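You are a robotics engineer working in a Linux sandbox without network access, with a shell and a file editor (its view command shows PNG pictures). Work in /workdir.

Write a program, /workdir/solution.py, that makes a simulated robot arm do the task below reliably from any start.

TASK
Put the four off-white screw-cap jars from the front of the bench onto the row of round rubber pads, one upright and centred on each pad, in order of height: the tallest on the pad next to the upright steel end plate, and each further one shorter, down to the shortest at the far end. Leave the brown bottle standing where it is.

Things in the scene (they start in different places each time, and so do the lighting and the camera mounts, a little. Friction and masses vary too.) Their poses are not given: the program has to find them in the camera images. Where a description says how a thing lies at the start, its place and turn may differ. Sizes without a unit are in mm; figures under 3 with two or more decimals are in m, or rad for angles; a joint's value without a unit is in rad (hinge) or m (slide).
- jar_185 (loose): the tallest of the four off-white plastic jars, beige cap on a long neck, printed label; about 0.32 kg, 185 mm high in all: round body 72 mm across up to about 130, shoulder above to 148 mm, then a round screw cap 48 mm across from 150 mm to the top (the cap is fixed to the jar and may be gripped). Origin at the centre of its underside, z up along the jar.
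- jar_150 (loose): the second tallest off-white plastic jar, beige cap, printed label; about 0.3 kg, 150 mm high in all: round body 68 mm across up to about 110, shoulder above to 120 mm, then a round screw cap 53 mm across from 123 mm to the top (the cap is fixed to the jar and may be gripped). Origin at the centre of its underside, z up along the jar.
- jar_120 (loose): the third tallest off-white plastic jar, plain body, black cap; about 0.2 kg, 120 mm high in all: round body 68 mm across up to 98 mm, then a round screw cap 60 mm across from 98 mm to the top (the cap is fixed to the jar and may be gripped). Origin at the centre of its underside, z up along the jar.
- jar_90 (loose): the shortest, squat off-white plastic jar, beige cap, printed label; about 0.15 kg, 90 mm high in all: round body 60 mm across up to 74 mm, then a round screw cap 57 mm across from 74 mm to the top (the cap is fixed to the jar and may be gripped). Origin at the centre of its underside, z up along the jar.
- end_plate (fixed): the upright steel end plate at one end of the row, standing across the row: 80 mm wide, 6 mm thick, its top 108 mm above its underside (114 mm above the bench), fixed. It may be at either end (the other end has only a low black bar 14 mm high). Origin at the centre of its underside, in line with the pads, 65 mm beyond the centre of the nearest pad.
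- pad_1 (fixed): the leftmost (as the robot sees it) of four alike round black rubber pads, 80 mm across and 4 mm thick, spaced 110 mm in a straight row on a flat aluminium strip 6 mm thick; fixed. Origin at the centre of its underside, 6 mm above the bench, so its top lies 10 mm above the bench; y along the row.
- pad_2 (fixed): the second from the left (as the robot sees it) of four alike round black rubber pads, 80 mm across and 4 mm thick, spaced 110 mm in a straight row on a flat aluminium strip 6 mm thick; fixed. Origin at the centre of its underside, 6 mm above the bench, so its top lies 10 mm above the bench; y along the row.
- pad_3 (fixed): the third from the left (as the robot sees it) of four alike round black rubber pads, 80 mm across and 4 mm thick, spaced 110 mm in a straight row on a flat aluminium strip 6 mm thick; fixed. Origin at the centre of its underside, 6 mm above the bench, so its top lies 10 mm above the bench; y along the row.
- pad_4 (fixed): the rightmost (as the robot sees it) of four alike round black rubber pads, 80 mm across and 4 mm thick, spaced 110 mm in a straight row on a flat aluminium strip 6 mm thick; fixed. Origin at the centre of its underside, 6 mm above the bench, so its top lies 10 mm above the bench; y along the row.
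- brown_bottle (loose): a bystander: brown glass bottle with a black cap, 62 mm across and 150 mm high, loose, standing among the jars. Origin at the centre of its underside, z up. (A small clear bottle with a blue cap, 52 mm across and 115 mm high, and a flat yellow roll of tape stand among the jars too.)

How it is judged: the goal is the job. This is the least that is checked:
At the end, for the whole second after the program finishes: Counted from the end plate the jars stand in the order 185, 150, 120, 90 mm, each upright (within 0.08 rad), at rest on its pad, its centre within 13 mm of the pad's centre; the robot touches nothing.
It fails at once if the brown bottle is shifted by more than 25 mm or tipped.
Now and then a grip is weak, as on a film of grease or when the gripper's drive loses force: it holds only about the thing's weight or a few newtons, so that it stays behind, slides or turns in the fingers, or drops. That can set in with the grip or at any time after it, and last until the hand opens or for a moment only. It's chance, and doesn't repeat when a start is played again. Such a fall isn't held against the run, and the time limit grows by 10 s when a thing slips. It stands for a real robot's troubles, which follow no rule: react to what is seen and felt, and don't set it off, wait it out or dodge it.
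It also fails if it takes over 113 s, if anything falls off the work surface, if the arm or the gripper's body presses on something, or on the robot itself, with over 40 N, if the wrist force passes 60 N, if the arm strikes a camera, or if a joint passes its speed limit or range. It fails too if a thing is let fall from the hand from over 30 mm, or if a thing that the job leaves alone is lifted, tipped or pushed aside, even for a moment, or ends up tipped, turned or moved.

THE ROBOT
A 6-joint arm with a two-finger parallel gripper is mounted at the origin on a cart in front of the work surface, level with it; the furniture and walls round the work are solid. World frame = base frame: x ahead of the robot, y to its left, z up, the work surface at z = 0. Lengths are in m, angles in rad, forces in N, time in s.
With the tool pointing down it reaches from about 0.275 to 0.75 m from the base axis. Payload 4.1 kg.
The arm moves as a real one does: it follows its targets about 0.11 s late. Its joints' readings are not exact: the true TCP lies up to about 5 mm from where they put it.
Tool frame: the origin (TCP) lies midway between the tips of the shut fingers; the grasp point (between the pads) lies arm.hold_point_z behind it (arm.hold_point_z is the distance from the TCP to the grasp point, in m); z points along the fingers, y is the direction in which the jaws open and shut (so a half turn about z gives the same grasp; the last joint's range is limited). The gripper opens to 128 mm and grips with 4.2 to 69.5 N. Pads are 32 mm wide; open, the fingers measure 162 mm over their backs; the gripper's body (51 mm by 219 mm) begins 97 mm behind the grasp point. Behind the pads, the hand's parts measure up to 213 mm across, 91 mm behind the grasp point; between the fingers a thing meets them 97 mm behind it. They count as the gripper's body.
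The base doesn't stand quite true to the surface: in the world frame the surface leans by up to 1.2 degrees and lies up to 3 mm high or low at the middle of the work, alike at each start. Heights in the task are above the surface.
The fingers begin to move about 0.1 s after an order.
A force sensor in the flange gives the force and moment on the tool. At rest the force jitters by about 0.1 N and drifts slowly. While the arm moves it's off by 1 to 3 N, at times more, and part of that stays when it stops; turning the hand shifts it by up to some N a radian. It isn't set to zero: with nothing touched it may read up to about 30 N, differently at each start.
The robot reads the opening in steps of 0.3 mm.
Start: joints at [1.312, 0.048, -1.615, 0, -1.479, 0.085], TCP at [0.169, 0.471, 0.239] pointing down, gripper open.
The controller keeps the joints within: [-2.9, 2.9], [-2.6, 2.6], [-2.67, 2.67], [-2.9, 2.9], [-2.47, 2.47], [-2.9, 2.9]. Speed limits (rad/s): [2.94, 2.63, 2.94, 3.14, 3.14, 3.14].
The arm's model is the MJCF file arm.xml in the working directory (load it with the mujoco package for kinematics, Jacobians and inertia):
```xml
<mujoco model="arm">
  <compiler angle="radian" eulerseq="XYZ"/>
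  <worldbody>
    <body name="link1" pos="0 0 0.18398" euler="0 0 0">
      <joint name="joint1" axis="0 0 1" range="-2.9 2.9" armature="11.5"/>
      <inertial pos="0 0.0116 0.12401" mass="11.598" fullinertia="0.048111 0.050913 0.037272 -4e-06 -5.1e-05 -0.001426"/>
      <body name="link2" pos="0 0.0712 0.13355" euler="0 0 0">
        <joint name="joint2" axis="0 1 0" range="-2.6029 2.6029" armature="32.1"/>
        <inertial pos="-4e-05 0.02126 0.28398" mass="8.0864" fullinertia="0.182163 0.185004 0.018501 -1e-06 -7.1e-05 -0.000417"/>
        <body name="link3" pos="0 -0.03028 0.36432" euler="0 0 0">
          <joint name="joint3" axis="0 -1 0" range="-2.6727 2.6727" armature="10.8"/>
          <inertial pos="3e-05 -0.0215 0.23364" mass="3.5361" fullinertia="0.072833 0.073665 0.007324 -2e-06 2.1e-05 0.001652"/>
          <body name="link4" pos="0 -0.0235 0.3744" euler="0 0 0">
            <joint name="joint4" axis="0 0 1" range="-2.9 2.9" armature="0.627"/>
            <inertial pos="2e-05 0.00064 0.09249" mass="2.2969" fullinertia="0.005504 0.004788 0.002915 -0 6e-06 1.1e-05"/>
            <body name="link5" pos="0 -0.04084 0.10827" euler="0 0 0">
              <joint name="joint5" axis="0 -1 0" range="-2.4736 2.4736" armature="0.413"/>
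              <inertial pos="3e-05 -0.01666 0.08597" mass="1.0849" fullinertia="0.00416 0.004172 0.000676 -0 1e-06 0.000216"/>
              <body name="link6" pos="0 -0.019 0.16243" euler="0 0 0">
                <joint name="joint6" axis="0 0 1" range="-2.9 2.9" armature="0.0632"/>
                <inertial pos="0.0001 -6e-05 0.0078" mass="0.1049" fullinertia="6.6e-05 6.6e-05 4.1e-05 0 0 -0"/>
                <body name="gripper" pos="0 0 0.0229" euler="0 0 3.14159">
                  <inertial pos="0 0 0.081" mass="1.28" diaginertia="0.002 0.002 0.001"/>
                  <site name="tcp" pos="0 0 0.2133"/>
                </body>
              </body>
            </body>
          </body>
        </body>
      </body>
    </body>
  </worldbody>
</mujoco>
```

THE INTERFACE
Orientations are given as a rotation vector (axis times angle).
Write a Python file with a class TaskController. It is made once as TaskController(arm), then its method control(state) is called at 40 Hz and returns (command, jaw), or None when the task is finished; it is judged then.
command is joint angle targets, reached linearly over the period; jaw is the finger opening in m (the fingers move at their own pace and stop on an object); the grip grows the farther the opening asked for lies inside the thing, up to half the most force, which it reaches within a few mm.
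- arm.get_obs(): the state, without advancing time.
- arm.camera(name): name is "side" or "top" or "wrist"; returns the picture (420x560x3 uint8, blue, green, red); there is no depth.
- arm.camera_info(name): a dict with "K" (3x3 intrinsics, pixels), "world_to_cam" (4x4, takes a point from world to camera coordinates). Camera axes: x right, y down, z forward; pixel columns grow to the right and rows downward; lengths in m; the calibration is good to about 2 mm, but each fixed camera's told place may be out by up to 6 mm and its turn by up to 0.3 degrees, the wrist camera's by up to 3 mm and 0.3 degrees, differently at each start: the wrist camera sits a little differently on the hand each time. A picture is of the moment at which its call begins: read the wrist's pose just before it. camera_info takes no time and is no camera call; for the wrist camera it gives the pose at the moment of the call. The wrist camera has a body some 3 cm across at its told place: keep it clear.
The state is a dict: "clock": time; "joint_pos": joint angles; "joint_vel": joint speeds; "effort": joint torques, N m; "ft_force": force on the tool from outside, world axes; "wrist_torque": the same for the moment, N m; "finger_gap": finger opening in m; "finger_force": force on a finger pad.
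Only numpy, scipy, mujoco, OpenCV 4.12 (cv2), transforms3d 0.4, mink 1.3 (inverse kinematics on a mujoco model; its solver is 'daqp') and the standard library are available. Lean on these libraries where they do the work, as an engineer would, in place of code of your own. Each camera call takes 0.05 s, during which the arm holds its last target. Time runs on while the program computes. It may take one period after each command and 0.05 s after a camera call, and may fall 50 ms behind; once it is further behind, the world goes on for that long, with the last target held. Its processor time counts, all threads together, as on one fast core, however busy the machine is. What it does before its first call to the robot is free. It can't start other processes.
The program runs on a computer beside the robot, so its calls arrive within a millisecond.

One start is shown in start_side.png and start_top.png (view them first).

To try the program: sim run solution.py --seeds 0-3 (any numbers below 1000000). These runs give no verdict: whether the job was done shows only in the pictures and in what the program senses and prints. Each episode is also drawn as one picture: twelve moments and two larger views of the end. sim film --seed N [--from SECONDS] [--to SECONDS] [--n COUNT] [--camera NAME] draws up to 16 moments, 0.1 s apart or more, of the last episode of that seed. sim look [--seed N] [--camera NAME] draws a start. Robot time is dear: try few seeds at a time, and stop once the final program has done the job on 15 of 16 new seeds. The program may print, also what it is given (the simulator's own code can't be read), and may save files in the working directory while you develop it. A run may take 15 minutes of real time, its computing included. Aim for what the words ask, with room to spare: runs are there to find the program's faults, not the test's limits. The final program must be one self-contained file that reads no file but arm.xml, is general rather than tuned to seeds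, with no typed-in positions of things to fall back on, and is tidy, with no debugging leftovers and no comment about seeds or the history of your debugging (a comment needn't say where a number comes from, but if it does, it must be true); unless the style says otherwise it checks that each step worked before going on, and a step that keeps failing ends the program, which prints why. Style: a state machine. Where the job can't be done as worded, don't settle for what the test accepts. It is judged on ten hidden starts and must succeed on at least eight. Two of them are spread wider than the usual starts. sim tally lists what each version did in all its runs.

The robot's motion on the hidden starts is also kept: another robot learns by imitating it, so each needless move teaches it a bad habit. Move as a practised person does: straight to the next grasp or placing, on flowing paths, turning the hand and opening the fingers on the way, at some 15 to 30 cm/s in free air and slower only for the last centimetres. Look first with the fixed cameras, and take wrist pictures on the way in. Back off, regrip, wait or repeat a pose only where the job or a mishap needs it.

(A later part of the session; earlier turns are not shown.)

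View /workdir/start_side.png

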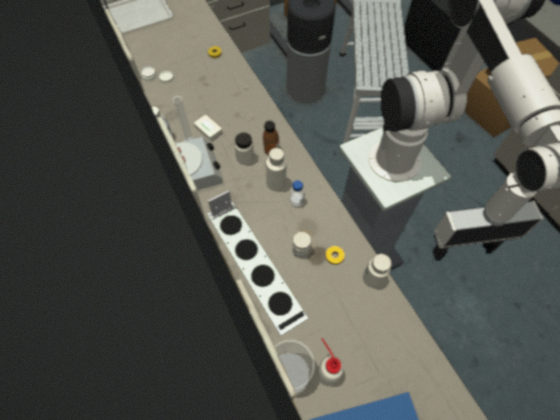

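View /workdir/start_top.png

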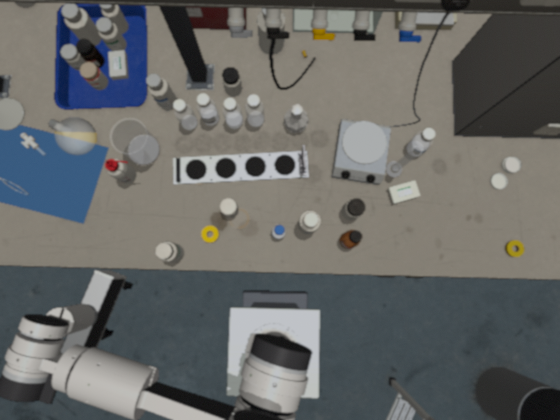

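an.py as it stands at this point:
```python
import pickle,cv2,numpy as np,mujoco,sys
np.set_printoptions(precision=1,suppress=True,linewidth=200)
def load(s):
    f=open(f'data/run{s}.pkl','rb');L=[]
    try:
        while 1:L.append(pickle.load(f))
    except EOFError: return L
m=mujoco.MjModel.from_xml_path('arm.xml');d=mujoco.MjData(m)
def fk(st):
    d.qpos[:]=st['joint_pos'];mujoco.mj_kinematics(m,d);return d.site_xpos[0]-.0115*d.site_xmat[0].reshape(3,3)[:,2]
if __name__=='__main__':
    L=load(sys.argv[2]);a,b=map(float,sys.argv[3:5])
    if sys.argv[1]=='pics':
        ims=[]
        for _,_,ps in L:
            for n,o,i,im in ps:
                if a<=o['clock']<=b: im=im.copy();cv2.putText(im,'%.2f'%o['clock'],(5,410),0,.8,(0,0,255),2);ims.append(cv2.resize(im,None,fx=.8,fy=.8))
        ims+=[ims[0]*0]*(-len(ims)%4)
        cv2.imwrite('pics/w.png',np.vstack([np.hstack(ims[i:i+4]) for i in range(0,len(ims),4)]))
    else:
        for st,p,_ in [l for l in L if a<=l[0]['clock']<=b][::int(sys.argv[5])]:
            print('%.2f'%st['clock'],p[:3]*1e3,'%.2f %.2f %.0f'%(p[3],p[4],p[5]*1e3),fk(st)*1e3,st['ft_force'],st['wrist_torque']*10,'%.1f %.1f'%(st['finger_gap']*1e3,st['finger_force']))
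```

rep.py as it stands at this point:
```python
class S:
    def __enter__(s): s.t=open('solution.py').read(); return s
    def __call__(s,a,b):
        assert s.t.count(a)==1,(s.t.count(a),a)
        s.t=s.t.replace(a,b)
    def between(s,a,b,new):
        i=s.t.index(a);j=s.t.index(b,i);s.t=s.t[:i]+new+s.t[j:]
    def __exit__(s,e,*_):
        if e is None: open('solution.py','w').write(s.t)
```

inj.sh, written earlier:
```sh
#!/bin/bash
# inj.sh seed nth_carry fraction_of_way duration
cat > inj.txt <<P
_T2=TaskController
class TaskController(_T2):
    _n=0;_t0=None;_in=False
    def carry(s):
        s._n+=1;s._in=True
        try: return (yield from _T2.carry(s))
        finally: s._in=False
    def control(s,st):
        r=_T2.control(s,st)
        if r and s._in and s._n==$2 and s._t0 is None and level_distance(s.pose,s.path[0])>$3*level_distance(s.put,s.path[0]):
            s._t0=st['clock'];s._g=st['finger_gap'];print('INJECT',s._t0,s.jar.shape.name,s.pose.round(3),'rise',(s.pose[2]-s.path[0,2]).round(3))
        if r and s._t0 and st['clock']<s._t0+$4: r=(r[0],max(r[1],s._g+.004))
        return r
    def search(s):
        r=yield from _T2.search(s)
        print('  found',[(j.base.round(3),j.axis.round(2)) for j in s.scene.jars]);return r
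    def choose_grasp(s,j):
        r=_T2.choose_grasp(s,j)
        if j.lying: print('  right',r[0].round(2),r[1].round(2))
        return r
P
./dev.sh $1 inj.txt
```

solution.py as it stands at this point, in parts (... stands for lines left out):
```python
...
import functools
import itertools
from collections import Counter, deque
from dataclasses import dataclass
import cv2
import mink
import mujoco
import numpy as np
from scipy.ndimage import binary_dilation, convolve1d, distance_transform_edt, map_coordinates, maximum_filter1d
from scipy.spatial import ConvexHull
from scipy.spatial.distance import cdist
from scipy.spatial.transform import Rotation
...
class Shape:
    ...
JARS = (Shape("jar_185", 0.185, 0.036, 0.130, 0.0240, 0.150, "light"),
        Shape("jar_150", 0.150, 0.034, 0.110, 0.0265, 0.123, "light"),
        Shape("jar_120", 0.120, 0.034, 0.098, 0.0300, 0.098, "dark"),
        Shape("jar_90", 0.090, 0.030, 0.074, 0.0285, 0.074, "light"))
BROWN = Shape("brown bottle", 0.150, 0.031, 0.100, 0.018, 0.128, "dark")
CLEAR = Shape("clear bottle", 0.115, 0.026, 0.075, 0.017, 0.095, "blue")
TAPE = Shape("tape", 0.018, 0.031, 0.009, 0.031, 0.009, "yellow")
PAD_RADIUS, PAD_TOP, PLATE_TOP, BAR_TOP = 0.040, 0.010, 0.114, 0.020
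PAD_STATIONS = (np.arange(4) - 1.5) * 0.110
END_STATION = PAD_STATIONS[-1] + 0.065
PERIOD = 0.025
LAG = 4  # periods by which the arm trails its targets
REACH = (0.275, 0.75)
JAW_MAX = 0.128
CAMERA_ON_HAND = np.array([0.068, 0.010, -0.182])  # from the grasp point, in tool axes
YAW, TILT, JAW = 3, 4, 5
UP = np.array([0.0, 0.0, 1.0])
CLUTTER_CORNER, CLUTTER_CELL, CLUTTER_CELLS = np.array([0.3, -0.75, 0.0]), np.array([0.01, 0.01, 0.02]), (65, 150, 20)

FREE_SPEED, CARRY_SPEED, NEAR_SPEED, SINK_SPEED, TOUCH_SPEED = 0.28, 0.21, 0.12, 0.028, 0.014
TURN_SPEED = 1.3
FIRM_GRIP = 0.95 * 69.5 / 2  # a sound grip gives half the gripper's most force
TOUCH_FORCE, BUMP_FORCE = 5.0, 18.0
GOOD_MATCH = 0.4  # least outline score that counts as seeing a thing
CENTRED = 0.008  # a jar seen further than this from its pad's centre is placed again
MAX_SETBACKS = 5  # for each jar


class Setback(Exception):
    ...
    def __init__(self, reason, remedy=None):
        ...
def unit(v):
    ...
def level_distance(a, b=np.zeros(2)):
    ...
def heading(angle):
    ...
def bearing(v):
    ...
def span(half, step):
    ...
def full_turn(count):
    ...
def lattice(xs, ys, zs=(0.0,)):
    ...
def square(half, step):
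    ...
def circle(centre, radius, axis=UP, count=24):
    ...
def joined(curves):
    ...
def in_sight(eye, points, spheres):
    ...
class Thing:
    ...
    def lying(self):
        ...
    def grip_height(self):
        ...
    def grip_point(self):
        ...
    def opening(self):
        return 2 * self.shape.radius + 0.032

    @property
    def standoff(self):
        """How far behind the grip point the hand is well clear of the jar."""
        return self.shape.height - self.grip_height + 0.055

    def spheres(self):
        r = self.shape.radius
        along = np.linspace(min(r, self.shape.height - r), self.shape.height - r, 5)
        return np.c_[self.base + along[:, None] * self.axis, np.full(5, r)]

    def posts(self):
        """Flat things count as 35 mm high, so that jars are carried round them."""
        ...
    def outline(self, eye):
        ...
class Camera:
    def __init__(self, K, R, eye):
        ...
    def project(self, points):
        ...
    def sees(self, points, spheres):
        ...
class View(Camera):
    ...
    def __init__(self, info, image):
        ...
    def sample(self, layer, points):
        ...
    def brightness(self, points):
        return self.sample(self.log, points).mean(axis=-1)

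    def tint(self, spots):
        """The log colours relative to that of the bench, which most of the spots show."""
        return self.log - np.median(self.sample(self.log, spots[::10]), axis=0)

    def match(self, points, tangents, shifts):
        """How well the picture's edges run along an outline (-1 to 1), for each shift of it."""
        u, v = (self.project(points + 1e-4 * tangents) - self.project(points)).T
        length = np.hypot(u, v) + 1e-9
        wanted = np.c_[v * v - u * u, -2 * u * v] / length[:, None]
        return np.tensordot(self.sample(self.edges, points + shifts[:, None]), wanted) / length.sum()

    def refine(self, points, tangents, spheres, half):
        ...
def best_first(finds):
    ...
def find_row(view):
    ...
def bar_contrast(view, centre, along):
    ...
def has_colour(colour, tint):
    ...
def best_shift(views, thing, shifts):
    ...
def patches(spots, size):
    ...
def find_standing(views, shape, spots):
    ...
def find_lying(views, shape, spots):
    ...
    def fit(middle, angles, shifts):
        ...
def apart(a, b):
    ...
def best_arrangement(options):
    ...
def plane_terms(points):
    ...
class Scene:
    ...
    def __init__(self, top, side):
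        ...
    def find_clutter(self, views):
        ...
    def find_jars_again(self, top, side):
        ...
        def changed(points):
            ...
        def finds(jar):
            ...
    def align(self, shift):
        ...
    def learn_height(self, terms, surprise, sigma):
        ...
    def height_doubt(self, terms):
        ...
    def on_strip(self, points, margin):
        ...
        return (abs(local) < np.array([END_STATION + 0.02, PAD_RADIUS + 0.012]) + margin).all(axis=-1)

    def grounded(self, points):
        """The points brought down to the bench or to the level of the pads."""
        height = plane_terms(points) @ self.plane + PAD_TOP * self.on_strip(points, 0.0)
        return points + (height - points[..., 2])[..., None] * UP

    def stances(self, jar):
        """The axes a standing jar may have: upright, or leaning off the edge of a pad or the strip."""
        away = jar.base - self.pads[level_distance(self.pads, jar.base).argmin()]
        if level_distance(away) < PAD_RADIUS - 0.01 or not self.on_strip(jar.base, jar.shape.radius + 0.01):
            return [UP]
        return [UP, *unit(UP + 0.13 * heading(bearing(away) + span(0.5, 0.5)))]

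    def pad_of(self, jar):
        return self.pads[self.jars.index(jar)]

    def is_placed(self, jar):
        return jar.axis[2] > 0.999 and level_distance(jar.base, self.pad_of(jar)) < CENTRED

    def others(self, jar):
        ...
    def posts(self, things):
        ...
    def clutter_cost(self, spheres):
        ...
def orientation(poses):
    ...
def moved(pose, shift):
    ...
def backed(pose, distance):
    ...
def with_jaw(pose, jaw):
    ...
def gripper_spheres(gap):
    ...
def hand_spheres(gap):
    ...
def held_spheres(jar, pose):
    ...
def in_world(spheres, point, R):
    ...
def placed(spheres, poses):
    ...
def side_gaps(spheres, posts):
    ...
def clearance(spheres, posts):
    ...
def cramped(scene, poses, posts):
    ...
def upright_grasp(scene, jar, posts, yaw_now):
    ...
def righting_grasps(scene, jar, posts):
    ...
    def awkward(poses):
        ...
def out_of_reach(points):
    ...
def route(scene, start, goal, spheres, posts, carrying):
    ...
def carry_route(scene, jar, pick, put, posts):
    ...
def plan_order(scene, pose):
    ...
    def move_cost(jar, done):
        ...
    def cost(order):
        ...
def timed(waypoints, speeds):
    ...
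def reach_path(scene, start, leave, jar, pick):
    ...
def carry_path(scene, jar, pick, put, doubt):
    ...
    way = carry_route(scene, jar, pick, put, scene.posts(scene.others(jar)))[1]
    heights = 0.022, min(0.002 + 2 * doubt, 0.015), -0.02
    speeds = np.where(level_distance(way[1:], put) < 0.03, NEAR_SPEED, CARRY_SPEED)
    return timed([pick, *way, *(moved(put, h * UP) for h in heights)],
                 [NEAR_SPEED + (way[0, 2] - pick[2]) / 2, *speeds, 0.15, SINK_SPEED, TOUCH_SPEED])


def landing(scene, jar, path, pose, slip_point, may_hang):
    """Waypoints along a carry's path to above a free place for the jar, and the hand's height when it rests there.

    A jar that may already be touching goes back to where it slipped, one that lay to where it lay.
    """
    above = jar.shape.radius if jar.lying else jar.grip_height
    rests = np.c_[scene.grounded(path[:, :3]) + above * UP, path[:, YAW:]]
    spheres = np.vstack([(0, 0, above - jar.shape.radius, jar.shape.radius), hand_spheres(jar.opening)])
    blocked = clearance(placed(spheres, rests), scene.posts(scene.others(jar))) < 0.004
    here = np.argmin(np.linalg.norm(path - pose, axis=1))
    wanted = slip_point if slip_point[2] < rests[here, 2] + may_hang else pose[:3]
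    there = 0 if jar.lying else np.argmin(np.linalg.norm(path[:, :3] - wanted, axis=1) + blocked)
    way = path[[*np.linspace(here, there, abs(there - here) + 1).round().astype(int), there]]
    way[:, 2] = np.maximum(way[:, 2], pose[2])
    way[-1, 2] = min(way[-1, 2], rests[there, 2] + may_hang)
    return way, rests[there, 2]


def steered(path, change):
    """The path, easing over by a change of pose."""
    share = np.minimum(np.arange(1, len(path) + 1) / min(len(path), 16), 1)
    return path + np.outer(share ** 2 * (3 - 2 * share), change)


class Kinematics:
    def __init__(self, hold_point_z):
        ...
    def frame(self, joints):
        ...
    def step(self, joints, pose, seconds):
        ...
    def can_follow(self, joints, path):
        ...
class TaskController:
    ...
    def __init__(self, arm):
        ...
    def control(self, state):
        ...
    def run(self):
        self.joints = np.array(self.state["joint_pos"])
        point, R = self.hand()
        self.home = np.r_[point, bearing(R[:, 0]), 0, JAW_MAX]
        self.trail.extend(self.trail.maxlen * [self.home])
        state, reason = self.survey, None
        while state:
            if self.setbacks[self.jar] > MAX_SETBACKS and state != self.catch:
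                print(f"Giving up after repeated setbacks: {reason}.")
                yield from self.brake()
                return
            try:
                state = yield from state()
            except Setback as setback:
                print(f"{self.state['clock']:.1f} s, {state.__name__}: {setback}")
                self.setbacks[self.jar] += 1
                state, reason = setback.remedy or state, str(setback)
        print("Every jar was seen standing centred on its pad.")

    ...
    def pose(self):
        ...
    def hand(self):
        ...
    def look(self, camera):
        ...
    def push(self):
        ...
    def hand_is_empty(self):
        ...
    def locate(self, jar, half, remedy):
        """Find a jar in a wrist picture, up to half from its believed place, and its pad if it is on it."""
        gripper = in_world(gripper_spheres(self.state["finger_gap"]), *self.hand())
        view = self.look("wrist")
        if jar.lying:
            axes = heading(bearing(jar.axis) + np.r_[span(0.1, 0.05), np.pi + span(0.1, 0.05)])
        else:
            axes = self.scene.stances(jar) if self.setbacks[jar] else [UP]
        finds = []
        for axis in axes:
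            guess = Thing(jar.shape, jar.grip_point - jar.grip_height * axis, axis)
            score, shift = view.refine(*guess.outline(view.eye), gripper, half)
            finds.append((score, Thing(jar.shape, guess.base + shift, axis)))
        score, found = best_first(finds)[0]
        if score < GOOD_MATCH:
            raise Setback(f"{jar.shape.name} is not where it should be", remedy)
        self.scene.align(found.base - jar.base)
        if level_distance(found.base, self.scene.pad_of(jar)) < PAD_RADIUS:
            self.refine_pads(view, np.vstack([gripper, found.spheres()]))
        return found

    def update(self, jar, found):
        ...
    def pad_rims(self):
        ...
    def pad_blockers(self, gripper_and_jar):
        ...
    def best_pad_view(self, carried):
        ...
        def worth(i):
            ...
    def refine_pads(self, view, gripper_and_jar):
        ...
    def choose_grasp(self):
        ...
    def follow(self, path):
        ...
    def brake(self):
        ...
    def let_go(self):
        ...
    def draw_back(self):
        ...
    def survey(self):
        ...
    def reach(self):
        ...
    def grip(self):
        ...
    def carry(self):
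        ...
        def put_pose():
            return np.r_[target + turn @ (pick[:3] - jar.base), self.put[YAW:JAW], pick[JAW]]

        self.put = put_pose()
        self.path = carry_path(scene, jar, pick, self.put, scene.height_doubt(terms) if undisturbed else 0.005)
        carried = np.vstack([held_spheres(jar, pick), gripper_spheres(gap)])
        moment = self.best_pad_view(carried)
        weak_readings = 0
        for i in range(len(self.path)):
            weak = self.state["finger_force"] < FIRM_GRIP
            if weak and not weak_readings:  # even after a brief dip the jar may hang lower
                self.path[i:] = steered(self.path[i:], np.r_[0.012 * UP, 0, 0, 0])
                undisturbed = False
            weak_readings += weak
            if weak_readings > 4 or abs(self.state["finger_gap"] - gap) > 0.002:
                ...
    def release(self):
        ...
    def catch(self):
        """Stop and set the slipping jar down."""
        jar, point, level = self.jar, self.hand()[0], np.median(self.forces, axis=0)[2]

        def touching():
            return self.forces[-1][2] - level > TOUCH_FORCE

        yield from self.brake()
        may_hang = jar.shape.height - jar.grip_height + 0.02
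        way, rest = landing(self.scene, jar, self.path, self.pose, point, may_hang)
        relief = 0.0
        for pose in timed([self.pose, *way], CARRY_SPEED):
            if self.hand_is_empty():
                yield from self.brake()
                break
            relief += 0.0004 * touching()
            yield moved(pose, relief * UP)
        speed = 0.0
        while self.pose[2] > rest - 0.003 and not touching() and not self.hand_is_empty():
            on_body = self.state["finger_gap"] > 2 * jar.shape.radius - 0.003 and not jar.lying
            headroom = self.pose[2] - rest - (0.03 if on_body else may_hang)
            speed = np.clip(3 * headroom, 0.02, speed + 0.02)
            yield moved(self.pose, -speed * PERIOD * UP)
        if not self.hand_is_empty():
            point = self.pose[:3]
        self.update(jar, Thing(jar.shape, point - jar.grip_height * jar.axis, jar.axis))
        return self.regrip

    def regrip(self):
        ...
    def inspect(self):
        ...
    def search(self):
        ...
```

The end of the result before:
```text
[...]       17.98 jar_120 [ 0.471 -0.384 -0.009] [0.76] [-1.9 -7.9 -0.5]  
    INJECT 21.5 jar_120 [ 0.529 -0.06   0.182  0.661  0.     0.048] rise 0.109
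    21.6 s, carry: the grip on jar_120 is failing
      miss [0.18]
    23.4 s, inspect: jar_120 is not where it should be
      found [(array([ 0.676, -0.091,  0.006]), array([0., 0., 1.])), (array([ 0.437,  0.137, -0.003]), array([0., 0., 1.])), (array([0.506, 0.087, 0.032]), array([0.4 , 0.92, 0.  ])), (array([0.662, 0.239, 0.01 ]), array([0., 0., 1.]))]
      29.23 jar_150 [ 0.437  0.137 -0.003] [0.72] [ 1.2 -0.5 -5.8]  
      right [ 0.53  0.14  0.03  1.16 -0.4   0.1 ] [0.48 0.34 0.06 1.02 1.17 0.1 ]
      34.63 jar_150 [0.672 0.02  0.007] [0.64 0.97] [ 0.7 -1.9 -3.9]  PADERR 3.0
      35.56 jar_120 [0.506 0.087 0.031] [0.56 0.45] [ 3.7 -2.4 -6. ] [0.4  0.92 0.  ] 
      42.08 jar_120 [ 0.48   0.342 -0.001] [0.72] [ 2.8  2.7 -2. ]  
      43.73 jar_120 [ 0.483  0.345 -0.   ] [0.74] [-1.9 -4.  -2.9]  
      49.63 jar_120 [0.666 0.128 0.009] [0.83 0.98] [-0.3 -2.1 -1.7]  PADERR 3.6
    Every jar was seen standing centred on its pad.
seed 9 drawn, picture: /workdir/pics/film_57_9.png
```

```bash
cd /workdir; python an.py log 2 5 6.7 2; echo; python an.py log 2 14.7 18.4 6; echo; python an.py log 7 10.2 12.4 5; python an.py pics 2 4 19.5; cp data/run2.pkl data/runF.pkl
```

View /workdir/pics/w.png

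```text
5.02 [566.9 195.9 142.3] 1.23 0.00 36 [548.7 177.7 144.6] [ -2.2  -3.4 -12.7] [-1.1  2.6 -0.2] 70.7 34.7
5.07 [573.3 204.1 142.2] 1.23 0.00 36 [555.8 183.1 144.5] [ -1.   -3.6 -12.3] [-0.7  1.8 -0.3] 70.7 34.7
5.12 [579.1 212.8 142.2] 1.23 0.00 36 [563.8 190.2 144.7] [ -0.5  -4.3 -12.3] [-0.3  1.  -0.3] 70.7 34.7
5.17 [583.8 220.5 142.4] 1.23 0.00 36 [571.6 198.4 144.9] [-0.6 -3.4 -9.5] [ 0.4  0.7 -0.4] 73.2 0.0
5.22 [585.9 223.8 142.5] 1.23 0.00 36 [578.4 207.2 144.8] [  0.6  -3.  -10.2] [ 0.8  0.6 -0.4] 74.0 0.0
5.27 [585.9 223.8 142.5] 1.23 0.00 36 [584.1 215.7 144.5] [ 0.4 -1.3 -7.2] [ 2.1  2.4 -0.3] 74.5 0.4
5.32 [585.8 223.6 142.5] 1.23 0.00 36 [588.4 222.2 143.9] [ 1.4  0.1 -9.6] [ 2.7 -0.  -0.3] 74.5 0.0
5.37 [585.5 223.1 142.5] 1.23 0.00 36 [590.1 225.3 142.7] [ 0.3  0.1 -8.7] [ 2.7 -2.9 -0.3] 70.1 0.9
5.42 [584.7 221.9 143.3] 1.23 0.00 36 [589.8 225.4 142.2] [ 1.9 -1.4 10.5] [ 1.3 -9.  -0.7] 67.6 34.9
5.47 [583.3 219.7 143.7] 1.23 0.00 36 [588.2 224.2 142.4] [ 0.6 -2.4 -7. ] [ 1.2 -1.4 -0.6] 67.6 34.5
5.52 [581.3 216.7 143.7] 1.23 0.00 36 [585.8 222.5 143.1] [ -1.5  -1.7 -10.7] [ 1.2  1.4 -0.3] 67.6 34.4
5.57 [578.9 213.1 143.7] 1.23 0.00 36 [583.6 220.3 143.8] [ -0.5  -0.9 -10.6] [ 0.8  1.1 -0.3] 67.6 34.4
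5.62 [576.4 209.3 143.7] 1.23 0.00 36 [581.6 217.7 144.4] [ -0.3  -1.8 -10.5] [ 0.8  1.4 -0.3] 67.6 34.4
5.67 [574.1 205.8 143.7] 1.23 0.00 36 [579.7 214.6 144.7] [  0.6  -2.1 -11.8] [ 1.2  0.8 -0.3] 67.6 34.4
5.72 [572.3 203.1 143.7] 1.23 0.00 36 [577.4 210.9 144.7] [  1.   -2.5 -10.4] [ 0.9  0.9 -0.4] 67.6 34.4
5.77 [571.1 201.3 143.7] 1.23 0.00 36 [574.8 206.9 144.6] [ 0.1 -3.4 -9.9] [ 0.2  1.3 -0.3] 67.6 34.4
5.82 [570.4 200.3 143.7] 1.23 0.00 36 [572.3 203.4 144.6] [ -0.4  -2.8 -11.7] [-0.2  1.6 -0.3] 67.6 34.4
5.87 [570.2 200.  143.7] 1.23 0.00 36 [570.5 200.9 144.7] [ -0.9  -4.1 -11.1] [ 0.1  1.7 -0.4] 67.6 34.4
5.92 [570.1 199.9 143.2] 1.23 0.00 36 [569.6 199.5 144.9] [ -1.2  -2.6 -11. ] [-0.2  1.8 -0.3] 67.6 34.4
5.97 [570.1 199.9 142.2] 1.23 0.00 36 [569.6 199.1 145.1] [ -1.   -2.2 -10.8] [-0.4  1.9 -0.2] 67.6 34.4
6.02 [570.1 199.9 141.2] 1.23 0.00 36 [570.1 199.3 144.9] [ -0.5  -1.7 -10.8] [ 0.5  1.4 -0.3] 67.6 34.4
6.07 [570.1 199.9 144.2] 1.23 0.00 104 [570.7 199.7 144.2] [-2.6 -0.8 -1.6] [ 4.7  6.5 -0.1] 67.6 34.6
6.12 [570.1 199.9 144.2] 1.23 0.00 104 [571.  200.  143.5] [-4.2  1.4 17.7] [12.1 10.6  0.2] 67.6 34.9
6.17 [570.1 199.9 144.2] 1.23 0.00 104 [571.2 200.3 143.7] [-3.  -0.2  1.5] [7.  9.7 0. ] 67.6 34.6
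6.22 [570.1 199.9 144.2] 1.23 0.00 104 [571.5 200.4 144.2] [ 0.3 -2.5 -8.2] [ 0.6  1.1 -0.3] 72.2 0.0
6.27 [570.1 199.9 144.2] 1.23 0.00 104 [571.5 200.4 144.3] [ 0.5 -2.8 -8.6] [ 0.7  1.2 -0.4] 80.6 0.0
6.32 [570.1 199.9 144.2] 1.23 0.00 104 [571.2 200.3 144.2] [ 0.4 -2.8 -8.7] [ 0.8  1.4 -0.4] 90.6 0.0
6.37 [570.1 199.9 144.2] 1.23 0.00 104 [571.  200.2 144.1] [ 0.  -2.3 -8.9] [ 0.7  1.8 -0.3] 99.1 0.1
6.42 [570.1 199.9 144.2] 1.23 0.00 104 [570.8 200.1 143.9] [ 0.2 -2.5 -8.8] [ 0.7  1.4 -0.2] 102.1 0.0
6.47 [570.1 199.9 144.3] 1.23 0.00 104 [570.5 200.  143.8] [-0.3 -2.2 -8.6] [ 0.6  1.3 -0.3] 103.4 0.0
6.57 [570.1 199.9 144.7] 1.23 0.00 104 [570.2 200.  143.6] [-0.4 -2.4 -8.9] [ 0.7  1.3 -0.3] 103.9 0.0
6.62 [570.1 199.9 146. ] 1.23 0.00 104 [570.1 200.  143.7] [-0.7 -2.7 -8.9] [ 0.7  1.2 -0.4] 103.9 0.0
6.67 [570.1 199.9 148.7] 1.23 0.00 104 [569.9 200.  143.9] [-0.6 -2.6 -9.1] [ 0.7  1.1 -0.3] 103.9 0.0

14.71 [509.9 227.6 110.8] 2.42 0.00 36 [510.3 227.6 111.1] [ 0.1 -0.3 -8.5] [-0.9  1.  -0.1] 86.0 0.0
14.86 [509.9 227.6 110.8] 2.42 0.00 36 [510.4 227.8 111.3] [ -0.9  -0.7 -10.9] [-1.   0.9 -0.1] 69.9 34.7
15.01 [509.9 227.6 114.2] 2.42 0.00 36 [510.4 227.8 111.3] [ -0.5  -0.9 -10. ] [-1.4  1.2 -0. ] 69.9 25.6
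15.16 [509.9 227.6 126.6] 2.42 0.00 36 [508.4 226.7 114.7] [ -1.1  -0.2 -13. ] [-1.2  0.9  0. ] 69.9 34.7
15.31 [509.9 227.6 127.9] 2.42 0.00 36 [511.4 228.3 127.9] [-0.2 -0.2 -9.3] [-0.6  0.1 -0.1] 69.9 34.7
15.46 [509.9 227.6 138.8] 2.42 0.00 36 [510.5 227.8 130.4] [ -0.7  -0.5 -11.1] [-0.8  0.5 -0. ] 69.9 34.7
15.61 [509.9 227.6 163.7] 2.42 0.00 36 [507.4 226.2 139.1] [ -0.8  -1.3 -12.4] [-1.3  1.1 -0. ] 69.9 34.7
15.76 [509.9 227.6 194.8] 2.42 0.00 36 [509.2 227.1 167.6] [  0.1   1.4 -10.3] [-0.9  0.6  0. ] 69.9 34.7
15.91 [510.  227.6 226.3] 2.42 0.00 36 [510.4 227.8 201.3] [  0.5   0.9 -11. ] [-0.9  0.7  0. ] 69.9 34.7
16.06 [511.4 228.2 257.3] 2.41 0.00 36 [510.4 227.8 232.9] [ -0.1  -0.1 -11.2] [-1.   0.9 -0. ] 69.9 34.7
16.21 [518.7 231.5 281.4] 2.33 0.00 36 [512.2 228.8 263.8] [ -0.3  -1.4 -11.8] [-1.3  1.4 -0. ] 69.9 34.7
16.36 [533.3 238.  286.4] 2.17 0.00 36 [521.3 233.6 288.4] [ 0.2 -1.6 -8.5] [-1.1  1.8 -0.1] 69.9 34.7
16.51 [550.4 245.6 271.3] 1.98 0.00 36 [537.6 241.1 291.2] [-0.1 -2.8 -8.8] [-0.7  1.2 -0.1] 69.9 34.7
16.66 [566.6 252.8 246.8] 1.80 0.00 36 [554.  248.3 271.7] [  0.3  -1.4 -11.5] [-0.3  1.  -0.2] 69.9 34.7
16.81 [582.1 259.8 220.3] 1.63 0.00 36 [568.8 254.8 244.8] [ -0.6  -2.9 -10.4] [-0.2  1.1 -0.3] 69.9 34.7
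16.96 [597.4 266.6 193.7] 1.47 0.00 36 [584.  261.6 218.3] [  1.   -0.5 -11.3] [ 0.   1.4 -0.2] 69.9 34.7
17.11 [610.9 272.6 166.4] 1.32 0.00 36 [599.4 268.5 191.9] [  0.2  -0.5 -11.1] [ 0.4  1.1 -0.4] 69.9 34.7
17.26 [618.4 275.9 141.8] 1.24 0.00 36 [612.8 274.5 164.2] [  0.7  -0.7 -11.1] [ 0.8  0.5 -0.5] 69.9 34.7
17.41 [619.9 276.6 128.8] 1.22 0.00 36 [618.8 277.1 139.3] [  0.1  -0.7 -12.1] [ 0.9  0.6 -0.4] 69.9 34.7
17.56 [620.  276.6 126.6] 1.22 0.00 36 [619.  276.8 127.7] [ -0.1  -2.1 -11.4] [ 0.5  1.4 -0.4] 69.9 34.7
17.71 [620.  276.6 123.6] 1.22 0.00 36 [620.1 277.  127.8] [  0.   -3.1 -10.9] [ 0.6  1.1 -0.3] 69.9 34.7
17.86 [620.  276.6 120.6] 1.22 0.00 36 [621.2 277.3 126.3] [ -0.9  -2.  -10.1] [ 0.7  0.9 -0.4] 69.9 34.7
18.01 [620.  276.6 124.9] 1.22 0.00 104 [621.1 277.1 125. ] [ 0.  -2.5 -9.7] [ 1.   0.7 -0.4] 69.9 34.7
18.16 [620.  276.6 124.9] 1.22 0.00 104 [620.5 276.8 125.5] [ 0.4 -2.2 -8. ] [ 0.6  1.1 -0.3] 92.7 0.0
18.31 [620.  276.6 125.4] 1.22 0.00 104 [620.3 276.7 125.4] [ 0.2 -1.6 -7.6] [ 0.5  1.  -0.2] 103.4 0.0

10.20 [421.6 325.2  58.9] 1.16 0.00 45 [421.8 325.3  59.5] [ 0.  -4.1  2.1] [3.8 8.8 0.4] 58.6 7.0
10.32 [421.6 325.2  59.4] 1.16 0.00 45 [421.8 325.3  59.5] [ 1.4 -5.2  1.5] [-1.3  0.3  0.1] 58.4 34.8
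10.45 [421.6 325.2  64.5] 1.16 0.00 45 [421.8 325.3  59.6] [ 2.  -5.1 -0.1] [-1.1 -0.7  0.1] 58.4 23.0
10.57 [421.6 325.1  70.4] 1.16 0.00 45 [420.5 324.2  63. ] [ 1.1 -6.1 -1.2] [-1.5  0.1  0. ] 58.4 22.5
10.70 [421.6 325.1  70.4] 1.16 0.00 45 [422.5 326.   71.1] [ 0.7 -5.2 -0.5] [-1.3 -0.6  0.1] 58.1 22.5
10.82 [421.6 325.1  70.4] 1.16 0.00 45 [422.9 326.4  72.6] [ 1.6 -5.5 -0.8] [-1.1 -0.4  0.1] 58.1 22.5
10.95 [421.6 325.2  70.4] 1.16 0.00 45 [422.  325.6  71.1] [ 2.2 -5.4 -1.6] [-1.1 -0.5 -0. ] 58.1 22.5
11.07 [421.6 325.2  70.4] 1.16 0.00 45 [421.5 325.1  70.1] [ 2.2 -5.1 -1.6] [-1.2 -0.4 -0.1] 58.1 22.5
11.20 [421.6 325.2  67.9] 1.16 0.00 45 [421.5 325.1  70. ] [ 1.7 -5.2 -0.9] [-1.  -0.6 -0.1] 58.1 22.5
11.32 [421.6 325.2  65.4] 1.16 0.00 45 [421.7 325.3  68.3] [ 2.1 -6.1 -1. ] [-1.2 -0.6 -0.1] 58.1 22.5
11.45 [421.6 325.2  62.9] 1.16 0.00 45 [421.4 324.9  65.2] [ 2.2 -6.4  1.5] [-2.  -0.6  0. ] 58.1 22.5
11.57 [421.6 325.2  60.4] 1.16 0.00 45 [421.6 325.1  62.8] [ 1.5 -6.4  2.4] [-1.2  0.7 -0. ] 58.1 22.5
11.70 [421.6 325.2  57.9] 1.16 0.00 45 [421.7 325.2  60.5] [ 1.3 -5.6  3.4] [-0.8  0.9  0.1] 58.4 22.5
11.82 [421.6 325.2  55.4] 1.16 0.00 45 [421.7 325.2  58. ] [ 1.6 -5.8  2.1] [-0.9  0.2  0.1] 58.4 22.5
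11.95 [421.6 325.2  56.9] 1.16 0.00 92 [421.5 325.   55.6] [ 2.  -5.8  2.3] [-1.1 -0.7  0. ] 58.4 22.5
12.07 [421.6 325.2  56.9] 1.16 0.00 92 [421.2 324.7  55.6] [ 1.9 -5.8  0.3] [-1.3 -0.4  0. ] 71.4 0.0
12.20 [421.6 325.2  56.9] 1.16 0.00 92 [421.2 324.8  56.1] [ 2.2 -6.   0.3] [-1.4 -0.4 -0.1] 89.9 0.0
12.38 [421.6 325.2  56.9] 1.16 0.00 45 [421.5 325.1  56.7] [ 1.9 -5.8  0.7] [-1.3 -0.5 -0. ] 91.9 0.0
```

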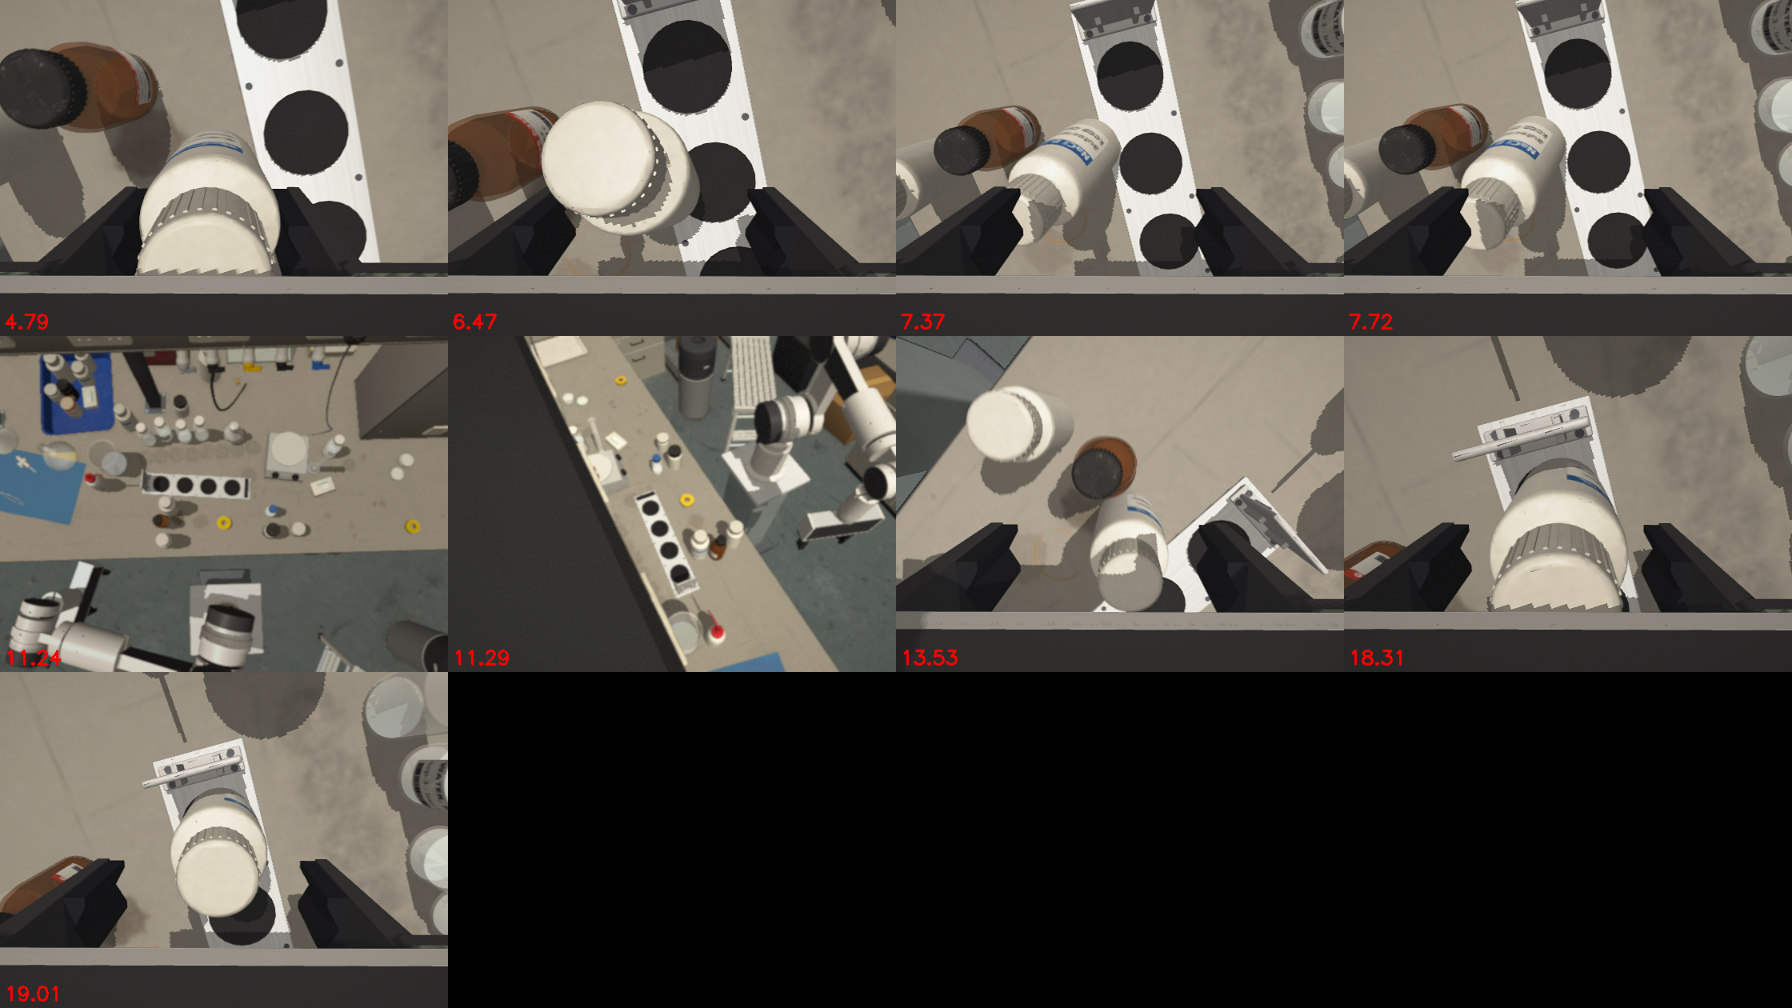

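```bash
cd /workdir; export OMP_NUM_THREADS=1; python - <<'E'
from rep import S
with S() as r:
    r("weak_readings > 4","weak_readings > BRIEF_DIP")
    r("TOUCH_FORCE, BUMP_FORCE = ","BRIEF_DIP = 6  # periods of weak grip after which the jar is set down and taken anew\nTOUCH_FORCE, BUMP_FORCE = ")
    r.between('    def stances(self','    def pad_of','''    def on_edge(self, points, radius):
        """Where a jar would stand astride the edge of the strip or of a pad."""
        off_pads = level_distance(points[..., None, :], self.pads).min(axis=-1) > PAD_RADIUS / 2
        return off_pads & self.on_strip(points, radius + 0.005)

    def stances(self, jar):
        """The axes a standing jar may have: upright, or leaning off an edge."""
        if not self.on_edge(jar.base, jar.shape.radius):
            return [UP]
        away = jar.base - self.pads[level_distance(self.pads, jar.base).argmin()]
        return [UP, *unit(UP + 0.13 * heading(bearing(away) + span(0.5, 0.5)))]

''')
    r.between('def landing(','def steered(','''def landing(scene, jar, path, pose, slip_point, flat):
    """Waypoints along a carry's path to above a free place, and the hand's height with the jar resting there.

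    A jar that may already be touching goes back to where it slipped, one that lay to where it lay.
    If flat is set, the edges of the strip and the pads are ruled out.
    """
    above = jar.shape.radius if jar.lying else jar.grip_height
    rests = np.c_[scene.grounded(path[:, :3]) + above * UP, path[:, YAW:]]
    spheres = np.vstack([(0, 0, above - jar.shape.radius, jar.shape.radius), hand_spheres(jar.opening)])
    blocked = clearance(placed(spheres, rests), scene.posts(scene.others(jar))) < 0.004
    blocked |= flat & scene.on_edge(path[:, :3], jar.shape.radius)
    here = np.argmin(np.linalg.norm(path - pose, axis=1))
    wanted = slip_point if slip_point[2] < rests[here, 2] + jar.longest_slide else pose[:3]
    there = 0 if jar.lying else np.argmin(np.linalg.norm(path[:, :3] - wanted, axis=1) + blocked)
    way = path[[*np.linspace(here, there, abs(there - here) + 1).round().astype(int), there]]
    way[:, 2] = np.maximum(way[:, 2], pose[2])
    way[-1, 2] = min(way[-1, 2], rests[there, 2] + jar.longest_slide)
    return way, rests[there, 2]


''')
    r('''    def spheres(self):
''','''    @property
    def longest_slide(self):
        """How far the jar can slide down before it leaves the fingers."""
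        return self.shape.height - self.grip_height + 0.02

    def spheres(self):
''')
    r.between('''        yield from self.brake()
        may_hang =''','        speed = 0.0\n','''        def ease_along(way):
            relief = 0.0
            for pose in timed([self.pose, *way], CARRY_SPEED):
                if self.hand_is_empty():
                    yield from self.brake()
                    return
                relief += 0.0004 * touching()
                yield moved(pose, relief * UP)

        yield from self.brake()
        way, rest = landing(scene, jar, self.path, self.pose, point, flat=False)
        yield from ease_along(way)
        held_again = self.state["finger_force"] > FIRM_GRIP and not jar.lying
        if held_again and scene.on_edge(self.pose[:3], jar.shape.radius):
            way, rest = landing(scene, jar, self.path, moved(self.pose, 0.015 * UP), point, flat=True)
            yield from ease_along(way)
''')
    r("jar, point, level = self.jar, self.hand()[0]","scene, jar, point, level = self.scene, self.jar, self.hand()[0]")
    r("if on_body else may_hang)","if on_body else jar.longest_slide)")
    r('''    def match(self, points''','''    def shows_dark(self, thing):
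        """Whether the picture is black, like a pad, where the thing's body faces the camera."""
        facing = thing.shape.radius * unit(np.cross(np.cross(thing.axis, self.eye - thing.base), thing.axis))
        body = thing.base + facing + np.linspace(0.2, 0.9, 8)[:, None] * thing.shape.body_top * thing.axis
        return np.median(self.brightness(body)) < np.median(self.log[::8, ::8]) - 0.55

    def match(self, points''')
    r('''        if score < GOOD_MATCH:
            raise''','''        may_be_a_pad = self.setbacks[jar] and self.scene.on_strip(found.base, 0.0)
        if score < GOOD_MATCH or (may_be_a_pad and view.shows_dark(found)):
            raise''')
E
cat > t10.py <<'E'
from solution import *
from an import load
def pic(s,t): return min((p for l in load(s) for p in l[2] if p[0]=='wrist'),key=lambda p:abs(p[1]['clock']-t))
for s,t,k,b,a in [('F',7.37,0,(.615,.183,-.006),(-.05,.12,.99)),('F',7.72,0,(.609,.205,-.007),UP),('F',19.01,0,(.623,.277,.005),UP),('F',32.43,2,(.599,.06,.006),UP),('F',40.03,3,(.59,-.051,0),UP),('E',13.43,3,(.584,-.105,.005),UP),(13,11.65,2,(.61,.024,.008),UP),(23,21.29,2,(.525,.143,.008),UP),(20,31.65,1,(.567,.241,.003),UP)]:
    p=pic(s,t);print(s,t,View(p[2],p[3]).shows_dark(Thing(JARS[k],np.array(b),np.array(a))))
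E
python t10.py; (./inj.sh 2 1 0.45 0.2; ./inj.sh 14 1 0.5 0.6) | grep -v "touch \|1 run"
```

```text
F 7.37 False
F 7.72 False
F 19.01 False
F 32.43 False
F 40.03 False
E 13.43 False
13 11.65 False
23 21.29 False
20 31.65 False
seed 2: ran (16.38 s, 0.91 s of it while the program computed)
  : {'wrist_N': 14.26, 'joint_speed': 0.23}
      2.81 jar_185 [0.498 0.163 0.   ] [0.85] [  0.    0.  -10.6]  
    INJECT 5.0333 jar_185 [0.567 0.196 0.142 1.231 0.    0.036] rise 0.033
    5.2 s, carry: the grip on jar_185 is failing
      8.48 jar_185 [ 0.515  0.165 -0.004] [0.58] [  3.  -11.6  -5.2]  
    10.1 s, grip: no firm grip on jar_185
      10.51 jar_185 [ 0.518  0.153 -0.004] [0.32 0.35] [ 2.9 -0.4 -1.4]  
    11.3 s, grip: no firm grip on jar_185
      11.73 jar_185 [ 0.521  0.153 -0.004] [0.32 0.34] [-0.3 -0.5 -2.4]  
    12.5 s, grip: no firm grip on jar_185
      12.96 jar_185 [ 0.52   0.152 -0.004] [0.33 0.37] [ 0.  -0.  -2.6]  
    13.8 s, grip: no firm grip on jar_185
      14.18 jar_185 [ 0.52   0.152 -0.004] [0.32 0.38] [-0.1 -0.1 -2.9]  
    15.0 s, grip: no firm grip on jar_185
    Giving up after repeated setbacks: no firm grip on jar_185.
seed 2 drawn, picture: /workdir/pics/film_58_2.png
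seed 14: ran (36.93 s, 0.81 s of it while the program computed)
  : {'wrist_N': 16.04, 'joint_speed': 0.45}
      2.46 jar_120 [0.401 0.191 0.   ] [0.8] [ 0.   0.  -2.5]  
    INJECT 4.8083 jar_120 [ 0.538  0.133  0.114 -0.232  0.     0.048] rise 0.033
    5.0 s, carry: the grip on jar_120 is failing
      6.18 jar_120 [ 0.543  0.131 -0.001] [0.7] [ 4.5 -4.4 -2.2]  
      10.86 jar_120 [0.652 0.036 0.009] [0.68 0.86] [ 0.1 -0.8 -1.8]  PADERR 1.2
      12.18 jar_185 [ 0.519 -0.055 -0.001] [0.71] [ 0.4 -3.9 -8.1]  
      17.83 jar_185 [0.64  0.254 0.011] [0.62 0.  ] [ 0.5  1.2 -0.7]  PADERR 1.3
      18.98 jar_150 [ 0.334  0.276 -0.001] [0.66] [ 5.8  0.1 -6.3]  
      26.68 jar_150 [0.648 0.144 0.009] [0.67 0.94] [-0.2  0.3 -4.6]  PADERR 1.0
      29.06 jar_90 [ 0.425 -0.44  -0.01 ] [0.71] [-3.1 -3.4 -3.6]  
      35.58 jar_90 [ 0.661 -0.075  0.006] [0.7  0.95] [ 1.1  0.9 -1.3]  PADERR 1.5
    Every jar was seen standing centred on its pad.
seed 14 drawn, picture: /workdir/pics/film_59_14.png
```

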